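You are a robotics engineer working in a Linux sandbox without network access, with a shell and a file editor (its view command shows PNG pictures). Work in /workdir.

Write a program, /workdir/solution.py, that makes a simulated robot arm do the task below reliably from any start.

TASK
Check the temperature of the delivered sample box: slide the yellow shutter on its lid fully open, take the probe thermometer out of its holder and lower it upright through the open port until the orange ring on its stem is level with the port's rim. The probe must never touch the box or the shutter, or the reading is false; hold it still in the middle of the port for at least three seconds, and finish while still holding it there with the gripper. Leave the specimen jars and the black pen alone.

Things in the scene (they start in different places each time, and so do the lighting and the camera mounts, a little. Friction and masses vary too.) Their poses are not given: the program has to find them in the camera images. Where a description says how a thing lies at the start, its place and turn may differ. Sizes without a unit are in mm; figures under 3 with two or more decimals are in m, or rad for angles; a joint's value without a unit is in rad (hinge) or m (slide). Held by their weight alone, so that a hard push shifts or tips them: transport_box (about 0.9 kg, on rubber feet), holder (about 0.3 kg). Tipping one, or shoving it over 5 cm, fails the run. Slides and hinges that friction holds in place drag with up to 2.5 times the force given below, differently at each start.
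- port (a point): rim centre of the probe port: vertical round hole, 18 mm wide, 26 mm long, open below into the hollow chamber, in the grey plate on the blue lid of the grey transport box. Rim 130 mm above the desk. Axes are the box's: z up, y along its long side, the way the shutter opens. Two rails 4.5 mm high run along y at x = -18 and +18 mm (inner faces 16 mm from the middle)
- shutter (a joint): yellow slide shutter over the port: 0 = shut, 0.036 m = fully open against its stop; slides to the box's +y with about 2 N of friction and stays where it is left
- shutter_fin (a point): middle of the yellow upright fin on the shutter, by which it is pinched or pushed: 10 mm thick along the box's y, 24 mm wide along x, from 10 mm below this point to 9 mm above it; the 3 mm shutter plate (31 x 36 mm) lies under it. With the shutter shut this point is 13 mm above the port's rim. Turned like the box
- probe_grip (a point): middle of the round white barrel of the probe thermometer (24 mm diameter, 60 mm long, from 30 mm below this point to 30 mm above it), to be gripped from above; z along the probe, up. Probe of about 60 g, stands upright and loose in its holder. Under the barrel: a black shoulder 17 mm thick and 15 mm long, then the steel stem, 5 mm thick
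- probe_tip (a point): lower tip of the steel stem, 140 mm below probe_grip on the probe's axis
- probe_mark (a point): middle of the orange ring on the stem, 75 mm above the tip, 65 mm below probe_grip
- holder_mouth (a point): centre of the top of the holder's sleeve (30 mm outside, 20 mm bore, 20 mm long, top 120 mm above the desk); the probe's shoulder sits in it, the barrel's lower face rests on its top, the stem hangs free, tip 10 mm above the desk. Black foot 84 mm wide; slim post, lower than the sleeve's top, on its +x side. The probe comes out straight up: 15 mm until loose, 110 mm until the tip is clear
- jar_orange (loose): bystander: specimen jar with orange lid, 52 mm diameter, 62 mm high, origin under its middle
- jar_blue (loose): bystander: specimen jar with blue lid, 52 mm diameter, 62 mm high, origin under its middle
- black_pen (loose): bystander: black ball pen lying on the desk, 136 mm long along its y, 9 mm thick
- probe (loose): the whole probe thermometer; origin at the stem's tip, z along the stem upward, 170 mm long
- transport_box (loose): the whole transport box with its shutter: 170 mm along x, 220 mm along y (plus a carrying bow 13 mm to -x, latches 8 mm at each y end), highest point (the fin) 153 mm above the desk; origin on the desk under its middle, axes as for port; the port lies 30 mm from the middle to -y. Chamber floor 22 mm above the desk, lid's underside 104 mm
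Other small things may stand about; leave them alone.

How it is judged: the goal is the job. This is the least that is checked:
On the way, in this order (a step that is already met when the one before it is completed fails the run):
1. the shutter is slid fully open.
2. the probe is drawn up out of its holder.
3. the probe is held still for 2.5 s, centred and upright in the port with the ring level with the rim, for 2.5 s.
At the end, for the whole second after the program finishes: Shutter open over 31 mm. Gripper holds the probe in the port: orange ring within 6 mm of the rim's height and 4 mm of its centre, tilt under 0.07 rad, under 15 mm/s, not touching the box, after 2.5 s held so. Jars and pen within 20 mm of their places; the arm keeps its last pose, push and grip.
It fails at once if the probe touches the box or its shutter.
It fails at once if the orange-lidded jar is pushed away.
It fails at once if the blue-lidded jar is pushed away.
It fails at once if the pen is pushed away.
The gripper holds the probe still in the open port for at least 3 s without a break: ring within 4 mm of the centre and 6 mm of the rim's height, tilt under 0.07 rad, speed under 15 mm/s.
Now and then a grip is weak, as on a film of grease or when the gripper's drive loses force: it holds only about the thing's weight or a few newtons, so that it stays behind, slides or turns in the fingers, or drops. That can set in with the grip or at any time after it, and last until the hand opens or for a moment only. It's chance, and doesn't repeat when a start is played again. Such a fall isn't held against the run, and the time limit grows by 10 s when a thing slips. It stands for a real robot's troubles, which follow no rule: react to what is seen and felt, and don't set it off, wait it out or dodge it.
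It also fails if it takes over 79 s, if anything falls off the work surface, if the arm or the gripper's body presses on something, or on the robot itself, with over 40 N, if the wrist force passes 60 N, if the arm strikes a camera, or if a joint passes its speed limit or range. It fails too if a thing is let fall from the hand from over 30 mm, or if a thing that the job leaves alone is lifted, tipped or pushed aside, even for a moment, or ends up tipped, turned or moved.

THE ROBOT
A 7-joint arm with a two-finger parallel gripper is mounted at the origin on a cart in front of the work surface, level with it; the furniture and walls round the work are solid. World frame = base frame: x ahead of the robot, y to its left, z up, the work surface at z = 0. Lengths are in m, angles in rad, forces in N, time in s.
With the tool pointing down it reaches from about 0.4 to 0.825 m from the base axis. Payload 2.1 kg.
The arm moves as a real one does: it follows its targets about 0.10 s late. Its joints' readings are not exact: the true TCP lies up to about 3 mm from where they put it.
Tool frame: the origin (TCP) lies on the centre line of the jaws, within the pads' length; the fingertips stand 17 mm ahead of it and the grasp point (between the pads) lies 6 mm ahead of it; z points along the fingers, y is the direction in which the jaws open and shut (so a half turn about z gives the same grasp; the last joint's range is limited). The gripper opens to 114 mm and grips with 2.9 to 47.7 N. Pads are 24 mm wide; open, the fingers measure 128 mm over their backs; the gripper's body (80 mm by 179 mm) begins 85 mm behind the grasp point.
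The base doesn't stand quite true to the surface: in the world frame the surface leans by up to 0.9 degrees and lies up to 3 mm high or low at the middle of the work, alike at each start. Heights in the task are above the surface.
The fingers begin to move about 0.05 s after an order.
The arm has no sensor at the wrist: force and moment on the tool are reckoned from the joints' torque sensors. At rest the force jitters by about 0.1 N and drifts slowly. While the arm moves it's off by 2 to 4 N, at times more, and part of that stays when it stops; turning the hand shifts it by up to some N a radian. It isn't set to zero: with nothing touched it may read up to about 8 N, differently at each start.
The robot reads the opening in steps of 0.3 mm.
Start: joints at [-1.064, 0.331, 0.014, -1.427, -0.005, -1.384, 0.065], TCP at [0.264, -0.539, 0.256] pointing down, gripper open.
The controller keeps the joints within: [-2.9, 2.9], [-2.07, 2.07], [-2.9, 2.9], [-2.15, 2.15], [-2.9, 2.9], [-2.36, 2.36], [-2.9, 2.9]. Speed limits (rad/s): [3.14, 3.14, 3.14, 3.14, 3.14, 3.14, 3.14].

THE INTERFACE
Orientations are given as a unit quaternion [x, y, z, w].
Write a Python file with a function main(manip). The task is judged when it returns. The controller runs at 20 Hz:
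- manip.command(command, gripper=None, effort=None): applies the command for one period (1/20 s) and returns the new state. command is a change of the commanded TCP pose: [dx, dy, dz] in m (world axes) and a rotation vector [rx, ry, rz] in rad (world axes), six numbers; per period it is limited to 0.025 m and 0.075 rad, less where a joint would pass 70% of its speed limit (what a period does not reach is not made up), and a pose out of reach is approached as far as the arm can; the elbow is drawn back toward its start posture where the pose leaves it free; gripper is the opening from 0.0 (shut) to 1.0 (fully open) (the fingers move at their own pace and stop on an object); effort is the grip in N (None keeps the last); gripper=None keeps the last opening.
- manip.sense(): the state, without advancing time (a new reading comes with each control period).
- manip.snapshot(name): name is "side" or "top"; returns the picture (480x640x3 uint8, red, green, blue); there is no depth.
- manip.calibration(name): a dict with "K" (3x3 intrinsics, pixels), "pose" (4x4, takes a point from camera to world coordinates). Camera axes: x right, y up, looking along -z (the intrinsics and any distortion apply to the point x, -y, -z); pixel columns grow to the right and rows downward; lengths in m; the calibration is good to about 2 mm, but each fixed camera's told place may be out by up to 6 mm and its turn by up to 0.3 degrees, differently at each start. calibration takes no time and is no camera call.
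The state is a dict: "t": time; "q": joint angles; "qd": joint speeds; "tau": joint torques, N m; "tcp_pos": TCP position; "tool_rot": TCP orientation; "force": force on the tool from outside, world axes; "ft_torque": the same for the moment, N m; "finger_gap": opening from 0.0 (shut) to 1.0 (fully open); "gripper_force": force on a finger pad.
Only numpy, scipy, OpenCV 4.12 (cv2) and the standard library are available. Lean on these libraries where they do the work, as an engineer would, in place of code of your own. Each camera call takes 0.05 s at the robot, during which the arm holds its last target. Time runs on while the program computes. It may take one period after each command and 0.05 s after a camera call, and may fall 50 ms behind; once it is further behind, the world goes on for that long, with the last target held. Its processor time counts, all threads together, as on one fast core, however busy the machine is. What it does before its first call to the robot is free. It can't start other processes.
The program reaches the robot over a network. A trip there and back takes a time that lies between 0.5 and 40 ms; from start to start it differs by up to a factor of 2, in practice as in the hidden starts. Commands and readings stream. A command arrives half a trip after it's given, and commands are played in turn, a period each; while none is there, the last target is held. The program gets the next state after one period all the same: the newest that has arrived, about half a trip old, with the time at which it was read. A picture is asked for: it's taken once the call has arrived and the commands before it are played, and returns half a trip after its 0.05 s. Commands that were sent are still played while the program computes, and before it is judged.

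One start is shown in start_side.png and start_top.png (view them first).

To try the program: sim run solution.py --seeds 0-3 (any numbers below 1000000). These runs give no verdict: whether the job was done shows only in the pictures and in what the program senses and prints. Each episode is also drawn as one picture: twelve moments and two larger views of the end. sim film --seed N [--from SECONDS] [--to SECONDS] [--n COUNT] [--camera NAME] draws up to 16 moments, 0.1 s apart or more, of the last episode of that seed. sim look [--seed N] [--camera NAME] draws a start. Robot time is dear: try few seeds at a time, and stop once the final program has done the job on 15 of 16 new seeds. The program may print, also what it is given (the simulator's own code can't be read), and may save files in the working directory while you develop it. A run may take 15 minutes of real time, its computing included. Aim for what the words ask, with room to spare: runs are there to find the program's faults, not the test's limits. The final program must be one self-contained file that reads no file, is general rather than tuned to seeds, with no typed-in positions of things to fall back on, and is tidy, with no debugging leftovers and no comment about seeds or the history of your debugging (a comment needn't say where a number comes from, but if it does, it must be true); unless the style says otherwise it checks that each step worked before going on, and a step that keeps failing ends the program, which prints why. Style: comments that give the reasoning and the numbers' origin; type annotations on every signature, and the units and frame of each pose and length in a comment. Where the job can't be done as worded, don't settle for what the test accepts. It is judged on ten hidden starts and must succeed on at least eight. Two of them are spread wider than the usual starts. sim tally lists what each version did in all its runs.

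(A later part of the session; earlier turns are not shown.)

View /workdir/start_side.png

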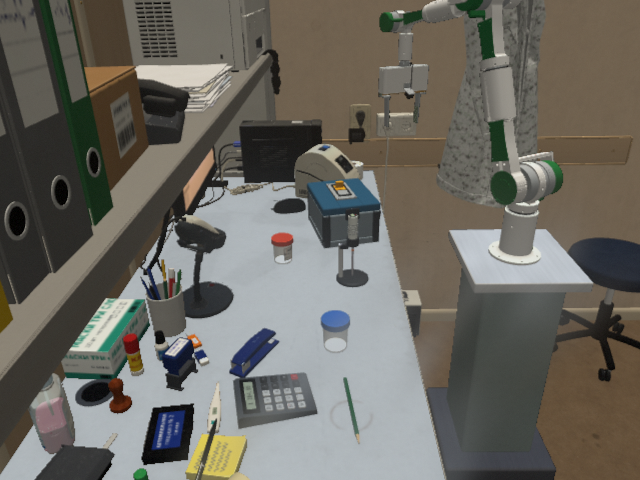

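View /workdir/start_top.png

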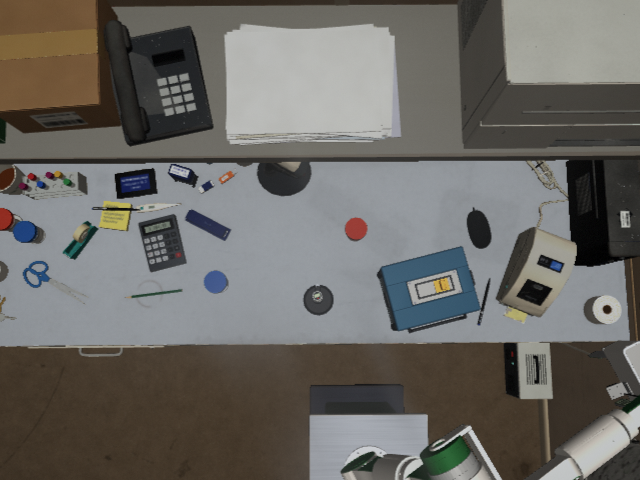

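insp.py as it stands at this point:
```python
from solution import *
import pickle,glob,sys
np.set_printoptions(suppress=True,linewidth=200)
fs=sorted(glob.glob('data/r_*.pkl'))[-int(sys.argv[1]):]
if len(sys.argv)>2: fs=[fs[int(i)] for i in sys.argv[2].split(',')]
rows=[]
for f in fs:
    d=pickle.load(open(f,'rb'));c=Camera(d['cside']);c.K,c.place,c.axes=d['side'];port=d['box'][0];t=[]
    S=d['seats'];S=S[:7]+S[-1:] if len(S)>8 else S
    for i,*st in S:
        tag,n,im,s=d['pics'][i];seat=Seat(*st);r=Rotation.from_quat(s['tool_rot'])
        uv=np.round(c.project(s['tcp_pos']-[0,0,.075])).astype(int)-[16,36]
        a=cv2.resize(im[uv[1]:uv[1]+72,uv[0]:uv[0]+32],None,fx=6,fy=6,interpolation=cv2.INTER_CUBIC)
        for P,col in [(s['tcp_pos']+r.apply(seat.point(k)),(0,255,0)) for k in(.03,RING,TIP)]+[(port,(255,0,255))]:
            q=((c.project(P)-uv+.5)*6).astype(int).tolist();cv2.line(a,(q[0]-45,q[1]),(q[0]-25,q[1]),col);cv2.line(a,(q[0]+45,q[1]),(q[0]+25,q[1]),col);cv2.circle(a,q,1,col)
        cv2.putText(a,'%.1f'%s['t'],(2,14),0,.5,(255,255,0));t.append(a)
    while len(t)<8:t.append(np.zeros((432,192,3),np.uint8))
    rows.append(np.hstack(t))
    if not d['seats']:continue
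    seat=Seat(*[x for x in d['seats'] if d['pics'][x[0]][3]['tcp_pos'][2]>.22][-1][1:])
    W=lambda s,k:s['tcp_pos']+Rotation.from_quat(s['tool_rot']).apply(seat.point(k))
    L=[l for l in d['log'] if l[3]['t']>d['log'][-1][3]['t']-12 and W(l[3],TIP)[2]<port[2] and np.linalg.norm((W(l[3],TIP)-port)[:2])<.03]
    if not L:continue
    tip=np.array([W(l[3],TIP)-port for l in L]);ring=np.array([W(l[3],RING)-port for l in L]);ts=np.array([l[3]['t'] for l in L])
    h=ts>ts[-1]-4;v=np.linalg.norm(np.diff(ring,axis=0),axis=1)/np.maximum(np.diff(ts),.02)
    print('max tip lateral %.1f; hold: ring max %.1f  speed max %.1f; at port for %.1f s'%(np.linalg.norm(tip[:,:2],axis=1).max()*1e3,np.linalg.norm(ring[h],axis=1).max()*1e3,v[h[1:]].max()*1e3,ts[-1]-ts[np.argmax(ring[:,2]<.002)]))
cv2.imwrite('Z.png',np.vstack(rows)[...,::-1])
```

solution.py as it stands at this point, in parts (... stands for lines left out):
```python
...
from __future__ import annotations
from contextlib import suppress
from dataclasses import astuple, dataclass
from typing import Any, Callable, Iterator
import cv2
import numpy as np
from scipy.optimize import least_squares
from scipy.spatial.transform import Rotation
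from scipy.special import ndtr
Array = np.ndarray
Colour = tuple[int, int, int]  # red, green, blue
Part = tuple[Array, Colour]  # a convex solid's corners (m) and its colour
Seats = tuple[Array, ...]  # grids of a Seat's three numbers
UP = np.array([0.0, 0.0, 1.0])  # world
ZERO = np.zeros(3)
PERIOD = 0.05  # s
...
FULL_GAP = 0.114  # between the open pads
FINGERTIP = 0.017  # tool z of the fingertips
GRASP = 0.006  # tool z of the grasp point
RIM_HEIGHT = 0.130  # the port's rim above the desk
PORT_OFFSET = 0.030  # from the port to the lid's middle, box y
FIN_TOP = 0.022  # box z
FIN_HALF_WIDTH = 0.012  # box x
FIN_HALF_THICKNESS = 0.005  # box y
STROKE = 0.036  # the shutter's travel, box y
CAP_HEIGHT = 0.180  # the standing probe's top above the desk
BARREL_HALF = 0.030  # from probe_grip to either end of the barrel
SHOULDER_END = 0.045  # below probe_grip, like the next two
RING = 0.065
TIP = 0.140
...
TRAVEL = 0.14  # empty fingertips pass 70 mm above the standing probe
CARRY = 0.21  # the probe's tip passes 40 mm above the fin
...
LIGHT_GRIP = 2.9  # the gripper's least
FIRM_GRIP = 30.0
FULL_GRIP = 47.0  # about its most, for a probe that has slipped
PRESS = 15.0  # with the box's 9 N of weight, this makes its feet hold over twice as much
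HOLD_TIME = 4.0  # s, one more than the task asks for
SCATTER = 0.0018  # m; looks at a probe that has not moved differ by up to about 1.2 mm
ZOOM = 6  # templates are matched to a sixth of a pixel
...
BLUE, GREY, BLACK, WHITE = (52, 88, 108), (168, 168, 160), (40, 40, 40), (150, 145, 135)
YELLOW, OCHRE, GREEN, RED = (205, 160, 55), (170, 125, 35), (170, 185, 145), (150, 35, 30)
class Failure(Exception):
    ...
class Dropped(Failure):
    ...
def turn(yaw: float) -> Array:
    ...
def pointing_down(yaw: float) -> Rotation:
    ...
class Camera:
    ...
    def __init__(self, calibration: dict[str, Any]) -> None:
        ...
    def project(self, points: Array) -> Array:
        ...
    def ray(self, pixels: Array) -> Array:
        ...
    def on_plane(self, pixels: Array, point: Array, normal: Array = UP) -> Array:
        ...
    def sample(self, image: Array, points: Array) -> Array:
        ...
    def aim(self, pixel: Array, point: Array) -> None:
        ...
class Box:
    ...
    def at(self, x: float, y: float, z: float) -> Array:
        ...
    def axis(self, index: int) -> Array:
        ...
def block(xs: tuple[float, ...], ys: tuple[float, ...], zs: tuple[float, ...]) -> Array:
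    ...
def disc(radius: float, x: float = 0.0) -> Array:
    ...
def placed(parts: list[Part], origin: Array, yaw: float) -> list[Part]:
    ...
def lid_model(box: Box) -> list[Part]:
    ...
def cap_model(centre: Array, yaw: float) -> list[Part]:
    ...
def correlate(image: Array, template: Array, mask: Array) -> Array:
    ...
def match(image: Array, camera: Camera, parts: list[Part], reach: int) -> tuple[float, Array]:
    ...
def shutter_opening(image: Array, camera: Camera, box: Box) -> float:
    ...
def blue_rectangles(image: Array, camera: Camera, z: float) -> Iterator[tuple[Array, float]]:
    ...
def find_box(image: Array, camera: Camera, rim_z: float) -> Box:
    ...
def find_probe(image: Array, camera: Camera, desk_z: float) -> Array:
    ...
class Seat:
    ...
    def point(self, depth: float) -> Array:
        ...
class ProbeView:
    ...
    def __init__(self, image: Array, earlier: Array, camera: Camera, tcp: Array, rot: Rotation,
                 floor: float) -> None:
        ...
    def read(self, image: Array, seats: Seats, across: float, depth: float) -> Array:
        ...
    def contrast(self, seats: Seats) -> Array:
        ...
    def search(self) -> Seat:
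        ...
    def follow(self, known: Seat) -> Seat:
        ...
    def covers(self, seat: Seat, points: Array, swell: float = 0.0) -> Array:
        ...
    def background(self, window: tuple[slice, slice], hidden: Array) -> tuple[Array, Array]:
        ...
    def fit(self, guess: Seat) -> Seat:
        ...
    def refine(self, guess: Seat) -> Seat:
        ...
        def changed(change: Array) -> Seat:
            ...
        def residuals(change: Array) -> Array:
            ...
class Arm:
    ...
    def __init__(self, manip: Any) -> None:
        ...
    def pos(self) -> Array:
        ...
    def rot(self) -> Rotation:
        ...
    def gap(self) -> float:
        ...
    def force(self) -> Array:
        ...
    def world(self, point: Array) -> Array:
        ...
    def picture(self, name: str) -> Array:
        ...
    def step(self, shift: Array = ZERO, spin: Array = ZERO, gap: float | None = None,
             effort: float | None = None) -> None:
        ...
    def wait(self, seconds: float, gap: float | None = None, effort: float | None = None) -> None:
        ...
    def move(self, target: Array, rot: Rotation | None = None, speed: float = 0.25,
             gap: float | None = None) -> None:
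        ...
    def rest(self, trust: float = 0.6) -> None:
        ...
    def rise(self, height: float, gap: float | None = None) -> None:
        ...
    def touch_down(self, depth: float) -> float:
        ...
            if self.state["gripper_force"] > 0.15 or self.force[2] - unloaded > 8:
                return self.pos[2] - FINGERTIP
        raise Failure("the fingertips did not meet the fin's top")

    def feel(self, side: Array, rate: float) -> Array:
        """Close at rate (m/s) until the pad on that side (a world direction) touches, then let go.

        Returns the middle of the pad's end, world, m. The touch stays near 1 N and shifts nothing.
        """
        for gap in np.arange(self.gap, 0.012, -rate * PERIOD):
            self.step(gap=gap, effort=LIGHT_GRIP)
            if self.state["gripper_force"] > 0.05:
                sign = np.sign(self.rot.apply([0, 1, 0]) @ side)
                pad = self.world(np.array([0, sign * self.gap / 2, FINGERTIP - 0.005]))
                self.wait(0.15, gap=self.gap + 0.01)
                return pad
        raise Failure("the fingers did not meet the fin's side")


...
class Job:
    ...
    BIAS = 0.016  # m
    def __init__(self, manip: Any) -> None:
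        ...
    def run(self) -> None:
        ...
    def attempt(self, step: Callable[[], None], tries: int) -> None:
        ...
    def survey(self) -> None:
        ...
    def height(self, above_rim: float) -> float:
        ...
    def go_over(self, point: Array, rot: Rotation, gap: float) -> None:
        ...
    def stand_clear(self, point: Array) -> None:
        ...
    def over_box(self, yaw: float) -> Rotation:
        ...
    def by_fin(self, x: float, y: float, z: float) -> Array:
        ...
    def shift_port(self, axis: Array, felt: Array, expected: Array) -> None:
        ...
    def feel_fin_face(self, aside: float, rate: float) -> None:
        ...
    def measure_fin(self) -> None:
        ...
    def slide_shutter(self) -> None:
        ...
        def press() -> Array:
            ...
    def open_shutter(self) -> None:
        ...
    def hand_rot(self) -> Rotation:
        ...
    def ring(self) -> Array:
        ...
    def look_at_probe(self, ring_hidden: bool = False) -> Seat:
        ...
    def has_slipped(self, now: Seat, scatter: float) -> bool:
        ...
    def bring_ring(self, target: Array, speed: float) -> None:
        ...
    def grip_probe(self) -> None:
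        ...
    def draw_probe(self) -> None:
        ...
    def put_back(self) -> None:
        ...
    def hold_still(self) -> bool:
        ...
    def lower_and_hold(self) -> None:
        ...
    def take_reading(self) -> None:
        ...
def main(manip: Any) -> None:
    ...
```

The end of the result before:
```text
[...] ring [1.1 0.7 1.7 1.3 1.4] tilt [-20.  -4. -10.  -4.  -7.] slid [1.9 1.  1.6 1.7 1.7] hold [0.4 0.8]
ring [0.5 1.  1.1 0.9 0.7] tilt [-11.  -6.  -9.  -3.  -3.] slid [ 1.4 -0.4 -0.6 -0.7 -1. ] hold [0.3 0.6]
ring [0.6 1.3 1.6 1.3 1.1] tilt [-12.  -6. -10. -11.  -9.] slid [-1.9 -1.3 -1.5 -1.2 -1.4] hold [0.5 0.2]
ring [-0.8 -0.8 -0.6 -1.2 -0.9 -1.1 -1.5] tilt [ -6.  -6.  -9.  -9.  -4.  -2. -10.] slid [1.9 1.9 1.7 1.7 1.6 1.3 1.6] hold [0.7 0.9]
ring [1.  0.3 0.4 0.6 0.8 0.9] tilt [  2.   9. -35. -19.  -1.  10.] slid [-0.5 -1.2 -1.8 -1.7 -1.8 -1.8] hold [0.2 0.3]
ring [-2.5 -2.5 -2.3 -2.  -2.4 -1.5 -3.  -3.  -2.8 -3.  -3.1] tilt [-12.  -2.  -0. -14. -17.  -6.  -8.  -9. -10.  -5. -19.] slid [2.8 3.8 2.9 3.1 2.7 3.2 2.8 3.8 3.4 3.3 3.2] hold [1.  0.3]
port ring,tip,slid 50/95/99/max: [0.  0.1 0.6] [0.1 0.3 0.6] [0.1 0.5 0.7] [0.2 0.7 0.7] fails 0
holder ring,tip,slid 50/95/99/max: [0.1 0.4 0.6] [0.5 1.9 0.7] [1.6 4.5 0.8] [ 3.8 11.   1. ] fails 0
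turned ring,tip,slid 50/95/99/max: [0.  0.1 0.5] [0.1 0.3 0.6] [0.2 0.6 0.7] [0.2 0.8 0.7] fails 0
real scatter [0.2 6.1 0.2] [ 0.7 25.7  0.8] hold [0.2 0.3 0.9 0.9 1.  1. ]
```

```bash
cd /workdir; sed -n 1,125p solution.py; echo ......; sed -n '/^# -* the job/,$p' solution.py; awk 'length>115{print FILENAME": "FNR" "length}' solution.py; wc -l solution.py; python3 -m pyflakes solution.py
```

```text
"""Open the sample box's shutter and hold the probe thermometer in the port.

The cameras' told poses are out by up to 14 mm at the desk and the ring must end within 4 mm,
so the pictures only lead the fingers to the shutter's fin. Light touches then measure the fin
with the arm's own readings, and both cameras are re-aimed on that result. The probe is gripped
with the jaws along the side camera's line of sight: the pads fix it in that direction, and the
camera sees the three ways in which it can still sit wrong (aside, slid, turned).

Units are m, rad, N and s unless a comment says mm or pixels. Frames:
  world: the robot's base frame, as the arm's readings have it.
  box:   origin at the port's rim centre, y the way the shutter opens, z up.
  tool:  origin at the TCP, z along the fingers, y the way the jaws move.
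"""
from __future__ import annotations

from contextlib import suppress
from dataclasses import astuple, dataclass
from typing import Any, Callable, Iterator

import cv2
import numpy as np
from scipy.optimize import least_squares
from scipy.spatial.transform import Rotation
from scipy.special import ndtr

Array = np.ndarray
Colour = tuple[int, int, int]  # red, green, blue
Part = tuple[Array, Colour]  # a convex solid's corners (m) and its colour
Seats = tuple[Array, ...]  # grids of a Seat's three numbers

UP = np.array([0.0, 0.0, 1.0])  # world
ZERO = np.zeros(3)
PERIOD = 0.05  # s

# Sizes from the task's description, m.
FULL_GAP = 0.114  # between the open pads
FINGERTIP = 0.017  # tool z of the fingertips
GRASP = 0.006  # tool z of the grasp point
RIM_HEIGHT = 0.130  # the port's rim above the desk
PORT_OFFSET = 0.030  # from the port to the lid's middle, box y
FIN_TOP = 0.022  # box z
FIN_HALF_WIDTH = 0.012  # box x
FIN_HALF_THICKNESS = 0.005  # box y
STROKE = 0.036  # the shutter's travel, box y
CAP_HEIGHT = 0.180  # the standing probe's top above the desk
BARREL_HALF = 0.030  # from probe_grip to either end of the barrel
SHOULDER_END = 0.045  # below probe_grip, like the next two
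RING = 0.065
TIP = 0.140

# Heights of the TCP above the port's rim, m.
TRAVEL = 0.14  # empty fingertips pass 70 mm above the standing probe
CARRY = 0.21  # the probe's tip passes 40 mm above the fin

# Forces, N.
LIGHT_GRIP = 2.9  # the gripper's least
FIRM_GRIP = 30.0
FULL_GRIP = 47.0  # about its most, for a probe that has slipped
PRESS = 15.0  # with the box's 9 N of weight, this makes its feet hold over twice as much

HOLD_TIME = 4.0  # s, one more than the task asks for
SCATTER = 0.0018  # m; looks at a probe that has not moved differ by up to about 1.2 mm
ZOOM = 6  # templates are matched to a sixth of a pixel

# Colours as the pictures show them; matching is normalised, so only their ratios count.
BLUE, GREY, BLACK, WHITE = (52, 88, 108), (168, 168, 160), (40, 40, 40), (150, 145, 135)
YELLOW, OCHRE, GREEN, RED = (205, 160, 55), (170, 125, 35), (170, 185, 145), (150, 35, 30)


class Failure(Exception):
    """A step did not work; the message says why."""


class Dropped(Failure):
    """The probe is no longer between the pads."""


# ---------------------------------------------------------------- geometry and cameras


def turn(yaw: float) -> Array:
    """Matrix of a turn by yaw (rad) about z."""
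    return Rotation.from_euler("z", yaw).as_matrix()


def pointing_down(yaw: float) -> Rotation:
    """Tool-to-world rotation, fingers down, jaws along the world's y turned by yaw (rad)."""
    return Rotation.from_euler("xz", [np.pi, yaw])


class Camera:
    """A pinhole camera. Points are in the world frame (m); pixels are (column, row)."""

    def __init__(self, calibration: dict[str, Any]) -> None:
        pose = np.array(calibration["pose"], float)  # camera to world
        self.K = np.array(calibration["K"], float)
        self.place = pose[:3, 3]
        self.axes = pose[:3, :3] * [1, -1, -1]  # right, down, ahead

    def project(self, points: Array) -> Array:
        scaled = (points - self.place) @ self.axes @ self.K.T
        return scaled[..., :2] / scaled[..., 2:]

    def ray(self, pixels: Array) -> Array:
        ones = np.ones_like(pixels[..., :1])
        return np.concatenate([pixels, ones], -1) @ np.linalg.inv(self.K).T @ self.axes.T

    def on_plane(self, pixels: Array, point: Array, normal: Array = UP) -> Array:
        """Where the pixels' rays meet the plane through point."""
        rays = self.ray(pixels)
        return self.place + rays * ((point - self.place) @ normal / (rays @ normal))[..., None]

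    def sample(self, image: Array, points: Array) -> Array:
        """The image's values at a two-dimensional grid of points."""
        pixels = self.project(points).astype(np.float32)
        return cv2.remap(image, pixels, None, cv2.INTER_LINEAR).astype(np.float32)

    def aim(self, pixel: Array, point: Array) -> None:
        """Turn the model so that pixel looks at point, which cancels its error near there."""
        fix, _ = Rotation.align_vectors([point - self.place], [self.ray(pixel)])
        self.axes = fix.as_matrix() @ self.axes


# ---------------------------------------------------------------- finding things

......
# ---------------------------------------------------------------- the job


class Job:
    """The steps of the task, and what is known of the scene (world frame, m)."""

    # The fin is sought from this far aside, more than the top camera's error, so that it is
    # certain which finger touches it.
    BIAS = 0.016  # m

    def __init__(self, manip: Any) -> None:
        self.arm = Arm(manip)
        self.top, self.side = Camera(manip.calibration("top")), Camera(manip.calibration("side"))
        self.box: Box  # set by survey()
        self.backdrop: Array  # side picture of the open box, set by open_shutter()
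        self.cap: Array | None = None  # pixel of the standing probe's top in the top camera
        self.home = ZERO  # the ring's place when the probe stands in its holder
        self.seat = Seat()  # as last measured

    def run(self) -> None:
        for step, tries in ((self.survey, 3), (self.measure_fin, 2), (self.open_shutter, 3),
                            (self.take_reading, 4)):
            self.attempt(step, tries)

    def attempt(self, step: Callable[[], None], tries: int) -> None:
        for _ in range(tries):
            try:
                return step()
            except Failure as why:
                print(f"{self.arm.state['t']:.1f} s, {step.__name__}: {why}")
        raise Failure(f"{step.__name__} failed {tries} times")

    def survey(self) -> None:
        image = self.arm.picture("top")
        self.box = find_box(image, self.top, RIM_HEIGHT)
        self.cap = find_probe(image, self.top, 0.0)

    def height(self, above_rim: float) -> float:
        """A height above the port's rim as a world height, m."""
        return self.box.port[2] + above_rim

    def go_over(self, point: Array, rot: Rotation, gap: float) -> None:
        """Take the empty hand, opened to gap (m), to the travel height above point."""
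        self.arm.rise(self.height(TRAVEL) - 0.02)
        self.arm.move(np.r_[point[:2], self.height(TRAVEL)], rot, gap=gap)

    def stand_clear(self, point: Array) -> None:
        """Take the hand out of both cameras' view of point: high, aside, at its nearest reach."""
        self.arm.rise(self.height(TRAVEL) - 0.02)
        self.arm.move(np.array([0.40, point[1] - np.copysign(0.27, point[1]), self.height(CARRY)]),
                      pointing_down(0.0))

    # ------------------------------------------------------------ shutter

    def over_box(self, yaw: float) -> Rotation:
        """Tool-to-world rotation with the jaws turned by yaw (rad) from box y.

        Of the two such grasps, this is the one that keeps the last joint near its middle.
        """
        bearing = np.arctan2(self.box.port[1], self.box.port[0])
        return pointing_down(bearing + (self.box.yaw + yaw - bearing + np.pi / 2) % np.pi - np.pi / 2)

    def by_fin(self, x: float, y: float, z: float) -> Array:
        """TCP position that puts the fingertips at (x, y, z) from the fin's top, box axes, m."""
        return self.box.at(x, self.box.opening + y, FIN_TOP + FINGERTIP + z)

    def shift_port(self, axis: Array, felt: Array, expected: Array) -> None:
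        """Correct the port along axis, given a point that was felt and where it was expected."""
        self.box.port = self.box.port + axis * ((felt - expected) @ axis)

    def feel_fin_face(self, aside: float, rate: float) -> None:
        """With the jaws along box y and aside (m) beyond the fin, correct the port's box y.

        The face touched is the one toward the port, so a touch cannot shut the shutter.
        """
        arm, box = self.arm, self.box
        arm.move(self.by_fin(0, aside, -0.012))
        arm.wait(0.2)
        face = box.at(0, box.opening - FIN_HALF_THICKNESS, 0)
        self.shift_port(box.axis(1), arm.feel(-box.axis(1), rate), face)

    def measure_fin(self) -> None:
        """Touch the fin from above and on two sides, and aim the top camera on the result."""
        arm, box = self.arm, self.box
        seen = box.port
        pixel = self.top.project(seen)
        try:
            # Shut, with the jaws across the box, the fingertips meet the fin from up to 17 mm off.
            self.go_over(self.by_fin(0, 0, 0), self.over_box(np.pi / 2), 0.0)
            arm.move(self.by_fin(0, 0, 0.025))
            arm.rest(trust=1.0)  # the start pose reads some mm off the controller's target
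            arm.move(self.by_fin(0, 0, 0.012))  # the desk's lean and the arm's error: 10 mm at most
            self.shift_port(UP, arm.touch_down(0.025) * UP, box.at(0, 0, FIN_TOP))

            arm.move(self.by_fin(0, 0, 0.008))
            arm.move(self.by_fin(self.BIAS, 0, 0.008), gap=0.094)
            arm.wait(0.3)
            arm.move(self.by_fin(self.BIAS, 0, -0.011))
            arm.wait(0.2)
            self.shift_port(box.axis(0), arm.feel(-box.axis(0), 0.04), box.at(-FIN_HALF_WIDTH, 0, 0))

            arm.move(self.by_fin(self.BIAS, 0, 0.010), gap=0.078)
            arm.move(self.by_fin(0, self.BIAS, 0.010), self.over_box(0.0))
            self.feel_fin_face(self.BIAS, 0.04)
            if np.linalg.norm(box.port - seen) > 0.022:
                raise Failure("what the fingers touched is too far from where the fin was seen")
        except Failure:
            box.port = seen
            raise
        self.top.aim(pixel, box.port)

    def slide_shutter(self) -> None:
        """Pinch the fin and slide it to its stop.

        The shutter can drag as hard as the box's feet hold, so the hand presses the box down.
        """
        arm, along = self.arm, self.box.axis(1)
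        arm.move(self.by_fin(0, 0, -0.013), gap=0.03)
        arm.wait(0.25)
        arm.wait(0.35, gap=0.0, effort=FIRM_GRIP)
        if abs(arm.gap - 2 * FIN_HALF_THICKNESS) > 0.003:
            arm.wait(0.3, gap=0.04)
            raise Failure("the fingers did not close on the fin")
        unloaded, start, needed = arm.force, arm.pos, STROKE - self.box.opening

        def press() -> Array:
            """This period's vertical shift, m; the gain suits the arm's stiffness of about 4 N/mm."""
            return -UP * np.clip(6e-5 * (PRESS - (arm.force - unloaded)[2]), -0.0006, 0.0006)

        for _ in range(14):
            arm.step(press())
        # Sideways the arm is soft: it lags its target by some 12 mm under the shutter's drag.
        while (arm.goal - start) @ along < needed + 0.022:
            arm.step(press() + 0.02 * PERIOD * along)
            left = needed - (arm.pos - start) @ along
            resistance = (unloaded - arm.force) @ along
            if left < -0.002 or (left < 0.002 and resistance > 8):  # the drag alone is 5 N at most
                break
        # Take the push off before the press, or the sprung arm would shove the box.
        arm.wait(0.15)
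        stop = arm.pos + 0.002 * along
        arm.move(np.r_[stop[:2], arm.goal[2]])
        arm.move(stop)
        arm.wait(0.25, gap=0.04)

    def open_shutter(self) -> None:
        """Slide the shutter open, check it in the top picture, and fix the port's final place."""
        arm, box = self.arm, self.box
        if np.linalg.norm(arm.goal - self.by_fin(0, 0, 0)) > 0.05:  # coming back for another try
            self.go_over(self.by_fin(0, 0, 0), self.over_box(0.0), 0.04)
            arm.move(self.by_fin(0, 0, 0.01))
        self.slide_shutter()
        box.opening = STROKE
        try:
            self.feel_fin_face(0.006, 0.025)
        finally:
            self.stand_clear(box.port)
            self.box = find_box(arm.picture("top"), self.top, box.port[2])
        if self.box.opening < STROKE - 0.0015:  # the picture tells it to about 0.5 mm
            raise Failure(f"the shutter is only {self.box.opening * 1000:.0f} mm open")
        # The picture shows how far the box has crept; along the slide the touch is the better witness.
        if abs((box.port - self.box.port) @ box.axis(1)) < 0.003:
            self.shift_port(box.axis(1), box.port, self.box.port)
        self.backdrop = arm.picture("side")
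        score, shift = match(self.backdrop, self.side, lid_model(self.box), 14)
        if score < 0.6:
            raise Failure("the side camera does not see the lid")
        self.side.aim(self.side.project(self.box.port) + shift, self.box.port)

    # ------------------------------------------------------------ probe

    def hand_rot(self) -> Rotation:
        """Tool-to-world rotation with the probe upright and the jaws along the side camera's sight."""
        x, y, _ = self.side.place - self.box.port
        return pointing_down(np.arctan2(-x, y)) * Rotation.from_euler("y", -self.seat.turned)

    def ring(self) -> Array:
        """Where the held probe's ring is, world, m."""
        return self.arm.world(self.seat.point(RING))

    def look_at_probe(self, ring_hidden: bool = False) -> Seat:
        """Measure the seat in a new side picture; the arm must be at rest."""
        image = self.arm.picture("side")
        floor = self.height(0.013)  # the fin hides up to 11 mm above the rim
        view = ProbeView(image, self.backdrop, self.side, self.arm.pos, self.arm.rot, floor)
        return view.fit(view.follow(self.seat) if ring_hidden else view.search())

    def has_slipped(self, now: Seat, scatter: float) -> bool:
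        """Whether the shoulder has left its seat by more than scatter (m)."""
        return bool(np.linalg.norm(now.point(SHOULDER_END) - self.seat.point(SHOULDER_END)) > scatter)

    def bring_ring(self, target: Array, speed: float) -> None:
        """Move the upright probe's ring to target (world, m) at speed (m/s), and come to rest there."""
        rot = self.hand_rot()
        for _ in range(3):
            self.arm.move(target - rot.apply(self.seat.point(RING)), rot, speed)
            self.arm.rest()
            if np.linalg.norm(self.ring() - target) < 0.0012:
                return

    def grip_probe(self) -> None:
        """Grip the probe that stands in its holder."""
        arm, desk_z = self.arm, self.height(-RIM_HEIGHT)
        if self.cap is None:
            self.stand_clear(self.home)
            self.cap = find_probe(arm.picture("top"), self.top, desk_z)
        self.home = self.top.on_plane(self.cap, (desk_z + CAP_HEIGHT) * UP) - (BARREL_HALF + RING) * UP
        self.cap, self.seat = None, Seat()  # once touched, the probe has to be found anew
        self.go_over(self.home, self.hand_rot(), 0.06)
        self.bring_ring(self.home, 0.12)
        for gap in np.arange(0.036, 0.02, -0.002):  # gently at first: 1 N on the barrel rocks the holder
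            arm.step(gap=gap, effort=LIGHT_GRIP)
        arm.wait(0.3, gap=0.0, effort=FIRM_GRIP)
        if abs(arm.gap - 0.024) > 0.003:
            arm.wait(0.4, gap=0.06)
            raise Failure("the fingers did not close on the barrel")
        arm.carrying = True

    def draw_probe(self) -> None:
        """Lift the probe out, proving the grip while the sleeve can still catch it."""
        arm = self.arm
        arm.move(arm.goal + 0.085 * UP, speed=0.06)  # the tip is clear only after 110 mm
        arm.wait(0.25)
        self.seat = self.look_at_probe()
        if self.seat.slid > 0.008 or abs(self.seat.turned) > 0.07:
            raise Failure("the probe slipped while it was drawn")
        self.home = np.r_[self.ring()[:2], self.home[2]]  # as the side camera has it, for putting back
        if arm.state["gripper_force"] < FIRM_GRIP / 2:
            raise Failure("the gripper has lost its force")
        arm.rise(self.height(CARRY))

    def put_back(self) -> None:
        """Stand the probe in its holder again and let go, so that it can be gripped anew."""
        arm = self.arm
        if np.linalg.norm((arm.goal - self.home)[:2]) > 0.03:
            arm.rise(self.height(CARRY + 0.02))  # a slid probe hangs lower
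            arm.move(np.r_[self.home[:2], arm.goal[2]], speed=0.15)
            arm.wait(0.25)
            with suppress(Failure):  # if it can't be seen, the last seat is the best there is
                self.seat = self.look_at_probe()
            self.bring_ring(self.home + 0.125 * UP, 0.08)  # tip 15 mm above the sleeve
        self.bring_ring(self.home + 0.02 * UP, 0.06)  # shoulder 5 mm above it
        unloaded = arm.force[2]
        while self.ring()[2] > self.home[2] and arm.force[2] - unloaded < 5:
            arm.step(-0.015 * PERIOD * UP)
        arm.carrying = False
        arm.wait(0.4, gap=0.06)

    def hold_still(self) -> bool:
        """Watch the ring stay at the port for HOLD_TIME; False as soon as the probe slips."""
        arm = self.arm
        since = arrived = arm.state["t"]
        while arm.state["t"] - since < HOLD_TIME:
            before, then = self.ring(), arm.state["t"]
            arm.wait(0.1)
            if self.has_slipped(self.look_at_probe(ring_hidden=True), SCATTER):
                return False
            # Half of what the task allows in place, two thirds of it in speed.
            moving = np.linalg.norm(self.ring() - before) > 0.01 * (arm.state["t"] - then)
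            astray = np.linalg.norm(self.ring() - self.box.port) > 0.002
            if astray:
                self.bring_ring(self.box.port, 0.005)
            if astray or moving:
                since = arm.state["t"]
            if since - arrived > 3 * HOLD_TIME:
                raise Failure("the arm does not come to rest")
        return True

    def lower_and_hold(self) -> None:
        """Carry the probe over the port, lower it in stages with a look before each, and hold it."""
        arm = self.arm
        arm.move(np.r_[self.box.port[:2], arm.goal[2]], speed=0.15)
        arm.wait(0.2)
        # The ring's heights above the rim, m: the tip 30 mm above it, the tip 6 mm above it,
        # the lowest at which ring and stem are in plain view, and the goal.
        stages = (0.105, 0.081, 0.040, 0.0)
        stage, slips = 0, 0
        while True:
            seen = self.look_at_probe()
            # The first look is compared with one at the holder, where the camera is less true.
            if self.has_slipped(seen, SCATTER if stage else 2 * SCATTER):
                print(f"{arm.state['t']:.1f} s: the probe has moved in the fingers")
                arm.step(effort=FULL_GRIP)
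                self.seat, slips = seen, slips + 1
                stage = max(stage - 1, 0)  # repeat the last stage with the new seat
            else:  # each look has another background, so the mean is truer than either
                self.seat = Seat(*np.mean([astuple(self.seat), astuple(seen)], 0))
            # Slid by 20 mm, the probe has lost half of its hold between the pads.
            if slips > 4 or seen.slid > 0.02 or abs(seen.turned) > 0.25:
                raise Failure("the grip on the probe is weak")
            self.bring_ring(self.box.port + stages[stage] * UP, 0.025 if stage else 0.06)
            if stages[stage] > 0:
                stage += 1
            elif self.hold_still():
                return
            else:  # back up to where the ring can be seen
                slips += 1
                arm.step(effort=FULL_GRIP)
                arm.move(arm.goal + stages[-2] * UP, speed=0.04)
                arm.wait(0.25)

    def take_reading(self) -> None:
        """Grip, draw, lower and hold; a failure leaves the hand empty for the next try."""
        self.grip_probe()
        try:
            self.draw_probe()
            self.lower_and_hold()
        except Dropped:
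            self.arm.wait(0.3, gap=0.06)
            raise
        except Failure:
            self.put_back()
            raise


def main(manip: Any) -> None:
    try:
        Job(manip).run()
    except Failure as why:
        print(f"Stopped: {why}")
    else:
        print("Done: the probe is held in the open port.")
849 solution.py
```

```bash
cd /workdir; python3 - <<'E'
import pickle,glob,numpy as np
print([round(max(l[3]['gripper_force'] for l in pickle.load(open(f,'rb'))['log'] if 'feel' in l[0])*2,1) for f in sorted(glob.glob('data/r_*.pkl'))])
s=open('solution.py').read()
def rep(a,b):
    global s
    assert s.count(a)==1,a
    s=s.replace(a,b)
rep("np.arange(self.gap, 0.012, -rate * PERIOD)","np.arange(self.gap, 0.006, -rate * PERIOD)")
rep("Returns the middle of the pad's end, world, m. The touch stays near 1 N and shifts nothing.","Returns the middle of the pad's end (world, m) at first contact, before anything gives way.")
rep('''            self.attempt(step, tries)
''','''            self.attempt(step, tries)
        off = np.linalg.norm(self.ring() - self.box.port)
        print(f"Done: shutter {self.box.opening * 1000:.1f} mm open, probe held still for {HOLD_TIME:.0f} s "
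              f"with its ring {off * 1000:.1f} mm from the rim's centre.")
''')
rep('''    else:
        print("Done: the probe is held in the open port.")
''','')
rep('''    def attempt(self, step: Callable[[], None], tries: int) -> None:
''','''    def attempt(self, step: Callable[[], None], tries: int) -> None:
        """Repeat a step until it works, and give up after so many tries."""
''')
rep('''    def survey(self) -> None:
''','''    def survey(self) -> None:
        """Find the box and the probe while the arm is still out of the picture."""
''')
rep('''        """With the jaws along box y and aside (m) beyond the fin, correct the port's box y.
''','''        """Correct the port's box y: jaws along it, aside (m) beyond the fin, closing at rate (m/s).
''')
open('solution.py','w').write(s)
E
cat solution.py devtail.py > dev.py; sim run dev.py --seeds 100-107 > o.txt; grep -vE "feel_fin|slide_sh|drawn,|printed" o.txt | awk '!/seat/ || (++n[s]<=5); /^seed/{s=$2}' | cut -c1-150; python3 insp.py 8
```

```text
[2.7, 2.5, 2.3, 1.4, 2.3, 3.2, 3.0, 2.9, 3.5, 2.8, 3.0, 3.0, 4.7]
seed 100: ran (44.81 s, 0.78 s of it while the program computed)
  peaks (forces smoothed over 0.04 s; joint_speed as a share of its limit): {'wrist_N': 19.36, 'joint_speed': 0.43}
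    0.1 survey [534.9  51.9 130. ] -0.364 3.3
    14.2 measure_fin [538.5  63.  128.7] -0.364 3.3
    22.8 open_shutter [538.6  63.5 128.7] -0.365 36.0
    28.9 seat [ 0.6 -0.3 -3.2  0.4] ring [  12.4 -280.1   40.7] F 30.0
    32.3 seat [ 1.   0.6 -4.4  0.7] ring [ 1.000e-01 -9.000e-01  1.381e+02] F 30.0
    33.5 seat [  1.7   0.3 -10.3   1.1] ring [-0.000e+00 -1.000e-01  1.045e+02] F 30.0
    35.0 seat [  2.2   0.3 -18.2   1. ] ring [-0.  -0.  80.8] F 30.0
    37.3 seat [  1.5  -0.5 -17.5   0.4] ring [-0.6 -0.  40.9] F 30.0
    Done: shutter 36.0 mm open, probe held still for 4 s with its ring 0.5 mm from the rim's centre.
seed 101: ran (43.4 s, 0.68 s of it while the program computed)
  peaks (forces smoothed over 0.04 s; joint_speed as a share of its limit): {'wrist_N': 16.91, 'joint_speed': 0.41}
    0.1 survey [558.6 -98.9 130. ] 0.058 2.3
    12.6 measure_fin [559.9 -97.4 129.5] 0.058 2.3
    21.6 open_shutter [560.6 -97.3 129.5] 0.056 36.3
    26.5 seat [-0.7  1.5  3.3 -0.5] ring [-149.5  416.5   39.4] F 30.0
    30.9 seat [-1.6  2.5  1.4 -1.5] ring [  0.2   0.7 136.3] F 30.0
    32.1 seat [-1.1  2.1 -6.  -1.5] ring [  0.2   0.4 104.6] F 30.0
    33.7 seat [-0.7  2.5 -6.3 -1.2] ring [ 0.3  0.2 81.1] F 30.0
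    35.8 seat [-1.   2.6 -7.7 -1.5] ring [-0.3  0.1 39.3] F 30.0
    Done: shutter 36.3 mm open, probe held still for 4 s with its ring 0.4 mm from the rim's centre.
seed 102: ran (43.93 s, 0.64 s of it while the program computed)
  peaks (forces smoothed over 0.04 s; joint_speed as a share of its limit): {'wrist_N': 20.64, 'joint_speed': 0.42}
    0.1 survey [496.6 226.1 130. ] -0.161 2.5
    13.6 measure_fin [491.  223.9 128.3] -0.161 2.5
    22.3 open_shutter [491.  223.8 128.3] -0.161 36.3
    28.3 seat [  1.1   0.7 -42.1  -1.6] ring [  19.9 -234.8   39.8] F 30.0
    31.4 seat [ 0.6  0.6 -7.6  0.1] ring [  0.2  -0.4 138.6] F 30.0
    32.7 seat [  1.1   0.5 -12.3   0.3] ring [  0.4  -0.5 105.3] F 30.0
    34.2 seat [ 0.6  0.1 -8.2  0.1] ring [ 0.2  0.  81. ] F 30.0
    36.3 seat [-0.3  0.   4.6 -0. ] ring [ 0.2  0.1 40.4] F 30.0
    Done: shutter 36.3 mm open, probe held still for 4 s with its ring 0.5 mm from the rim's centre.
seed 103: ran (41.68 s, 0.58 s of it while the program computed)
  peaks (forces smoothed over 0.04 s; joint_speed as a share of its limit): {'wrist_N': 22.44, 'joint_speed': 0.41}
    0.1 survey [ 512.3 -137.4  130. ] 0.291 5.3
    11.5 measure_fin [ 512.7 -149.1  129.7] 0.291 5.3
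    20.4 open_shutter [ 512.6 -149.6  129.7] 0.292 34.8
    25.8 seat [  0.5   1.1 -13.4  -0.4] ring [ -4.6 292.5  39.2] F 30.0
    29.2 seat [  2.4   1.5 -17.6   1.3] ring [  2.2   0.2 137.7] F 30.0
    30.4 seat [  1.4   1.5 -13.6   0.5] ring [2.000e-01 1.000e-01 1.053e+02] F 30.0
    32.0 seat [ 0.8  1.8 -7.2  0.3] ring [ 0.3 -0.1 80.3] F 30.0
    34.1 seat [  1.1   1.5 -11.3   0.3] ring [ 0.1 -0.  40. ] F 30.0
    Done: shutter 34.8 mm open, probe held still for 4 s with its ring 0.2 mm from the rim's centre.
seed 104: ran (55.77 s, 0.72 s of it while the program computed)
  peaks (forces smoothed over 0.04 s; joint_speed as a share of its limit): {'wrist_N': 25.18, 'joint_speed': 0.42}
    0.1 survey [445.9 230.7 130. ] -0.296 4.5
    14.2 measure_fin [453.7 232.3 128.4] -0.296 4.5
    22.5 open_shutter [453.9 232.8 128.4] -0.297 36.0
    28.7 seat [2.2 0.7 7.4 2.6] ring [ 121.6 -273.3   39.9] F 10.0
    32.2 s, take_reading: the gripper has lost its force
    39.9 seat [  2.2  -0.9 -13.2   1.4] ring [ 121.2 -271.7   41. ] F 29.9
    43.2 seat [ 2.1 -1.5 -8.3  1.5] ring [  0.5  -1.2 140. ] F 29.9
    44.5 seat [ 2.  -1.4 -6.7  1.6] ring [ -0.7  -0.8 104.8] F 29.9
    46.0 seat [ 1.9 -1.5 -6.1  1.5] ring [-0.2  0.  81.1] F 29.9
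    Done: shutter 36.0 mm open, probe held still for 4 s with its ring 0.5 mm from the rim's centre.
seed 105: ran (44.31 s, 0.68 s of it while the program computed)
  peaks (forces smoothed over 0.04 s; joint_speed as a share of its limit): {'wrist_N': 20.43, 'joint_speed': 0.41}
    0.1 survey [506.  241.6 130. ] 0.002 1.5
    13.6 measure_fin [501.3 235.6 128.3] 0.002 1.5
    22.7 open_shutter [501.3 235.8 128.3] 0.003 36.0
    28.0 seat [  1.3   0.4 -18.7   0. ] ring [ -52.5 -335.1   40.8] F 30.0
    31.7 seat [ 1.5  0.2 -8.   0.9] ring [  1.4  -0.4 139.3] F 30.0
    32.9 seat [ 1.3 -0.2 -4.1  1. ] ring [ -0.3  -0.5 105.6] F 30.0
    34.5 seat [0.5 0.1 3.4 0.7] ring [ 0.1  0.  80.5] F 30.0
    36.7 seat [ 0.8 -0.4  0.2  0.8] ring [ 0.3  0.1 40.6] F 30.0
    Done: shutter 36.0 mm open, probe held still for 4 s with its ring 0.6 mm from the rim's centre.
seed 106: ran (53.56 s, 0.46 s of it while the program computed)
  peaks (forces smoothed over 0.04 s; joint_speed as a share of its limit): {'wrist_N': 22.94, 'joint_speed': 0.43}
    0.1 survey [552.3 -49.5 130. ] 0.378 2.8
    13.2 measure_fin [554.9 -44.3 129.3] 0.378 2.8
    22.2 s, w: the shutter is only 34 mm open
    32.0 open_shutter [555.2 -45.2 129.3] 0.379 34.8
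    38.0 seat [-1.7  1.9  3.3 -1.5] ring [-70.9 241.   38.7] F 30.0
    41.1 seat [-1.   1.3 -8.9 -1.6] ring [ -0.8   0.3 138. ] F 30.0
    42.3 seat [-0.9  1.4 -7.5 -1.4] ring [ 4.000e-01 -1.000e-01  1.048e+02] F 30.0
    43.8 seat [-0.9  1.5 -9.7 -1.5] ring [ 0.  -0.  81.1] F 30.0
    46.0 seat [-1.7  1.5  0.5 -1.6] ring [-0.2 -0.  40. ] F 30.0
    Done: shutter 34.8 mm open, probe held still for 4 s with its ring 0.2 mm from the rim's centre.
seed 107: ran (46.17 s, 0.68 s of it while the program computed)
  peaks (forces smoothed over 0.04 s; joint_speed as a share of its limit): {'wrist_N': 18.78, 'joint_speed': 0.42}
    0.1 survey [465.2 102.8 130. ] 0.187 0.8
    15.1 measure_fin [469.8 110.  128.8] 0.187 0.8
    23.9 open_shutter [469.8 110.2 128.8] 0.187 36.3
    30.1 seat [  2.2  -0.4 -20.8   0.8] ring [ 141.2 -277.5   40.9] F 30.0
    33.7 seat [ 1.6  0.4 -6.3  1.1] ring [  0.6  -0.5 139. ] F 30.0
    34.9 seat [ 1.   0.2 -1.9  0.9] ring [ -0.9  -0.5 104.3] F 30.0
    36.4 seat [ 1.5  0.1 -6.3  1.1] ring [ 0.1  0.1 80.9] F 30.0
    38.6 seat [ 1.3 -0.1 -6.8  0.9] ring [ 0.   0.1 40.3] F 30.0
    Done: shutter 36.3 mm open, probe held still for 4 s with its ring 0.6 mm from the rim's centre.
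8 run
max tip lateral 0.7; hold: ring max 0.4  speed max 2.2; at port for 4.6 s
max tip lateral 0.7; hold: ring max 0.4  speed max 1.9; at port for 4.6 s
max tip lateral 2.8; hold: ring max 0.7  speed max 2.5; at port for 4.6 s
max tip lateral 2.0; hold: ring max 0.8  speed max 2.5; at port for 4.5 s
max tip lateral 2.3; hold: ring max 0.8  speed max 4.2; at port for 4.6 s
max tip lateral 1.5; hold: ring max 0.7  speed max 2.5; at port for 4.6 s
max tip lateral 0.6; hold: ring max 0.3  speed max 1.7; at port for 4.7 s
max tip lateral 1.6; hold: ring max 0.7  speed max 2.7; at port for 4.7 s
```

```bash
cd /workdir; cat > sl.py <<'E'
import pickle,glob,sys,numpy as np
np.set_printoptions(suppress=True,linewidth=200,precision=1)
for f in sorted(glob.glob('data/r_*.pkl'))[-int(sys.argv[1]):]:
    d=pickle.load(open(f,'rb'));port,yaw,op=d['box'];ey=np.array([-np.sin(yaw),np.cos(yaw),0])
    L=d['log'];idx=[i for i,l in enumerate(L) if l[0].startswith('slide_shutter')];ends=[i for i in idx if i+1 not in idx];starts=[i for i in idx if i-1 not in idx]
    for s0,e in zip(starts,ends):
        sel=L[e-8:e+24:2];f0=L[s0][3]['force']
        print('port',port*1e3,'op %.1f'%(op*1e3))
        print('  goal',np.array([(l[1]-port)@ey*1e3 for l in sel]));print('  pos ',np.array([(l[3]['tcp_pos']-port)@ey*1e3 for l in sel]));print('  F   ',np.array([(f0-l[3]['force'])@ey for l in sel]));print('  gap ',np.array([l[3]['finger_gap']*114 for l in sel]))
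E
python3 sl.py 8
```

```text
port [560.6 -97.3 129.5] op 36.3
  goal [48.2 50.2 52.2 54.2 56.2 56.2 55.8 49.7 41.2 38.7 38.7 38.7 38.7 38.7 39.3 41.9]
  pos  [32.7 34.7 36.4 36.5 36.6 36.7 36.6 36.6 36.4 36.2 36.2 36.1 36.7 38.8 39.4 39.3]
  F    [4.9 4.8 5.2 7.4 8.7 9.3 9.2 8.  3.  0.  0.  0.9 0.6 1.6 1.2 1.4]
  gap  [ 9.8  9.8  9.8  9.8  9.8  9.8  9.8  9.8  9.8  9.8  9.8  9.8 11.2 22.1 35.3 39.3]
port [ 512.6 -149.6  129.7] op 34.8
  goal [47.7 49.7 51.7 53.7 55.7 55.7 55.3 49.8 41.9 39.5 39.5 39.5 39.5 39.5 39.5 41.8]
  pos  [30.3 32.3 34.3 36.3 37.5 37.6 37.5 37.5 37.3 37.1 36.1 36.1 36.1 37.2 37.5 37.3]
  F    [ 4.5  5.3  5.7  4.2  6.8  8.3  7.6  6.4  0.9 -2.4 -2.3 -0.1  1.6  1.5  1.5  1.7]
  gap  [ 9.8  9.8  9.8  9.8  9.8  9.8  9.8  9.8  9.8  9.8  9.8  9.8  9.8 16.9 29.9 38.5]
port [491.  223.8 128.3] op 36.3
  goal [40.7 42.7 44.7 46.7 48.7 48.7 48.1 41.7 38.5 38.5 38.5 38.5 38.5 38.9 41.8 42.2]
  pos  [36.  36.2 36.3 36.4 36.5 36.5 36.5 36.5 36.3 36.2 36.2 37.  41.5 41.5 40.5 41. ]
  F    [5.3 5.5 6.3 7.6 8.7 9.3 9.5 9.1 7.1 6.9 6.1 3.1 1.3 0.1 0.4 0.5]
  gap  [ 9.8  9.8  9.8  9.8  9.8  9.8  9.8  9.8  9.8  9.8  9.8 11.8 23.3 35.9 39.6 39.9]
port [538.6  63.5 128.7] op 36.0
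  goal [41.8 43.8 45.8 47.8 49.8 49.8 49.4 44.1 38.9 38.5 38.5 38.5 38.5 38.5 40.9 41.5]
  pos  [34.5 36.2 36.2 36.3 36.4 36.5 36.5 36.5 36.3 36.2 36.2 36.2 39.  41.5 40.6 39.9]
  F    [ 4.3  4.9  5.5  6.8  8.2  8.9  9.   9.   6.8  5.6  6.1  3.7  1.3  0.9  0.6 -1.2]
  gap  [ 9.8  9.8  9.8  9.8  9.8  9.8  9.8  9.8  9.8  9.8  9.8  9.8 16.1 28.7 38.2 39.9]
port [501.3 235.8 128.3] op 36.0
  goal [47.3 49.3 51.3 53.3 55.3 55.3 54.9 49.2 41.2 38.8 38.8 38.8 38.8 38.8 39.4 41.8]
  pos  [36.4 36.4 36.5 36.6 36.7 36.8 36.8 36.8 36.6 36.3 36.3 36.3 37.1 40.8 41.7 42. ]
  F    [ 3.6  4.4  5.7  7.   8.4  9.5  9.8  9.8  5.6  3.3  2.5  1.7  0.7 -1.2 -0.9 -1.2]
  gap  [ 9.8  9.8  9.8  9.8  9.8  9.8  9.8  9.8  9.8  9.8  9.8  9.8 11.8 23.3 35.9 39.6]
port [469.8 110.2 128.8] op 36.3
  goal [43.5 45.5 47.5 49.5 51.5 51.5 51.1 45.  39.  38.5 38.5 38.5 38.5 38.5 41.1 41.8]
  pos  [26.4 28.4 30.4 32.5 34.4 36.3 36.5 36.5 36.3 36.3 36.3 36.2 37.1 38.4 37.8 37.8]
  F    [7.6 8.3 7.4 8.1 8.4 7.6 8.1 8.2 2.9 3.2 3.3 3.7 1.5 1.  1.3 1.8]
  gap  [ 9.8  9.8  9.8  9.8  9.8  9.8  9.8  9.8  9.8  9.8  9.8  9.8 16.1 28.7 38.2 39.9]
port [555.2 -45.2 129.3] op 34.8
  goal [50.7 52.7 54.7 56.7 58.7 58.7 58.2 51.7 42.5 39.8 39.8 39.8 39.8 39.8 39.8 42.3]
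  pos  [29.2 31.3 33.3 35.4 37.4 37.8 37.8 37.7 37.5 37.4 35.2 35.2 35.2 35.4 35.4 35.1]
  F    [ 5.1  5.3  6.2  6.2  6.6  8.7  8.2  7.5  2.2 -0.2 -2.3 -1.1 -0.1  1.   0.9  2.2]
  gap  [ 9.8  9.8  9.8  9.8  9.8  9.8  9.8  9.8  9.8  9.8  9.8  9.8  9.8 16.1 28.7 38.2]
port [555.2 -45.2 129.3] op 34.8
  goal [50.7 52.7 54.7 56.7 58.7 58.7 58.3 51.7 42.5 39.8 39.8 39.8 39.8 39.8 39.8 42.3]
  pos  [31.9 32.  33.2 35.1 37.1 37.8 37.8 37.8 37.5 37.4 36.3 36.2 36.2 36.2 35.2 34.7]
  F    [ 0.9  1.9  2.   2.8  3.6  4.4  4.8  4.6 -0.5 -2.5 -4.5 -3.  -1.7 -3.  -2.  -2. ]
  gap  [ 9.8  9.8  9.8  9.8  9.8  9.8  9.8  9.8  9.8  9.8  9.8  9.8  9.8 16.1 28.7 38.2]
port [453.9 232.8 128.4] op 36.0
  goal [38.1 40.1 42.1 44.1 46.1 46.1 45.6 40.9 38.5 38.5 38.5 38.5 38.5 39.2 41.6 41.6]
  pos  [36.1 36.2 36.2 36.4 36.5 36.5 36.5 36.5 36.4 36.4 36.3 37.1 42.  41.5 40.1 41. ]
  F    [ 3.   3.9  5.6  6.9  8.2  9.8  9.5  9.3  6.9  5.5  3.2 -0.8 -2.3 -2.8 -3.1 -1.7]
  gap  [ 9.8  9.8  9.8  9.8  9.8  9.8  9.8  9.8  9.8  9.8  9.8 11.8 23.3 35.9 39.6 39.9]
```

```bash
cd /workdir; python3 - <<'E'
s=open('solution.py').read()
def rep(a,b):
    global s
    assert s.count(a)==1,a
    s=s.replace(a,b)
rep('''        # Take the push off before the press, or the sprung arm would shove the box.
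        arm.wait(0.15)
        stop = arm.pos + 0.002 * along
''','''        # Ease the push before the press, or the sprung arm would shove the box; but leave about
        # 3 N of it, or the arm would draw the shutter back. It eases by some 650 N a metre.
        arm.wait(0.15)
        ease = max((unloaded - arm.force) @ along - 3, 0) / 650
        stop = arm.pos + max((arm.goal - arm.pos) @ along - ease, 0.002) * along
''')
rep("STROKE - 0.0015:  # the picture","STROKE - 0.001:  # the picture")
rep("{self.box.opening * 1000:.0f} mm open\")","{self.box.opening * 1000:.1f} mm open\")")
open('solution.py','w').write(s)
E
cat solution.py devtail.py > dev.py; for s in 103 106; do sim run dev.py --seeds $s | grep -vE "seat|drawn,|printed"; done; python3 sl.py 2
```

```text
seed 103: ran (41.68 s, 0.69 s of it while the program computed)
  peaks (forces smoothed over 0.04 s; joint_speed as a share of its limit): {'wrist_N': 18.15, 'joint_speed': 0.41}
    0.1 survey [ 512.3 -137.4  130. ] 0.291 5.3
    11.5 feel_fin_face [ 512.7 -149.1  129.7] 0.291 5.3
    11.5 measure_fin [ 512.7 -149.1  129.7] 0.291 5.3
    16.6 slide_shutter [ 512.7 -149.1  129.7] 0.291 5.3
    18.1 feel_fin_face [ 512.5 -148.6  129.7] 0.291 36.0
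    20.4 open_shutter [ 512.4 -148.6  129.7] 0.292 35.8
    Done: shutter 35.8 mm open, probe held still for 4 s with its ring 0.2 mm from the rim's centre.
1 run
seed 106: ran (44.38 s, 0.69 s of it while the program computed)
  peaks (forces smoothed over 0.04 s; joint_speed as a share of its limit): {'wrist_N': 15.17, 'joint_speed': 0.43}
    0.1 survey [552.3 -49.5 130. ] 0.378 2.8
    13.2 feel_fin_face [554.9 -44.3 129.3] 0.378 2.8
    13.2 measure_fin [554.9 -44.3 129.3] 0.378 2.8
    18.5 slide_shutter [554.9 -44.3 129.3] 0.378 2.8
    20.4 feel_fin_face [554.3 -42.7 129.3] 0.378 36.0
    22.7 open_shutter [552.9 -43.2 129.3] 0.377 36.3
    Done: shutter 36.3 mm open, probe held still for 4 s with its ring 0.2 mm from the rim's centre.
1 run
port [ 512.4 -148.6  129.7] op 35.8
  goal [46.7 48.7 50.7 52.7 54.7 54.7 54.1 47.5 44.2 44.2 44.2 44.2 44.2 44.2 42.  41.4]
  pos  [29.3 31.2 33.2 35.1 36.5 36.5 36.5 36.5 36.2 36.2 36.2 36.2 39.5 43.9 44.2 42.4]
  F    [4.1 5.5 4.9 4.5 6.5 7.8 7.5 6.3 0.8 0.  2.1 3.6 1.8 2.1 0.9 0.1]
  gap  [ 9.8  9.8  9.8  9.8  9.8  9.8  9.8  9.8  9.8  9.8  9.8  9.8 17.2 29.9 38.5 39.9]
port [552.9 -43.2 129.3] op 36.3
  goal [48.  50.  52.  54.  56.  56.  55.6 50.7 48.3 48.3 48.3 48.3 48.3 48.3 45.7 40.7]
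  pos  [26.6 28.6 30.7 32.7 34.8 35.1 35.1 35.1 34.9 34.9 34.9 35.3 39.  44.7 47.5 46.2]
  F    [4.8 5.8 6.9 6.9 6.7 8.7 8.5 7.9 3.8 3.6 3.5 5.2 3.6 3.  3.  3.5]
  gap  [ 9.8  9.8  9.8  9.8  9.8  9.8  9.8  9.8  9.8  9.8  9.8  9.8 16.1 28.7 38.2 39.9]
```

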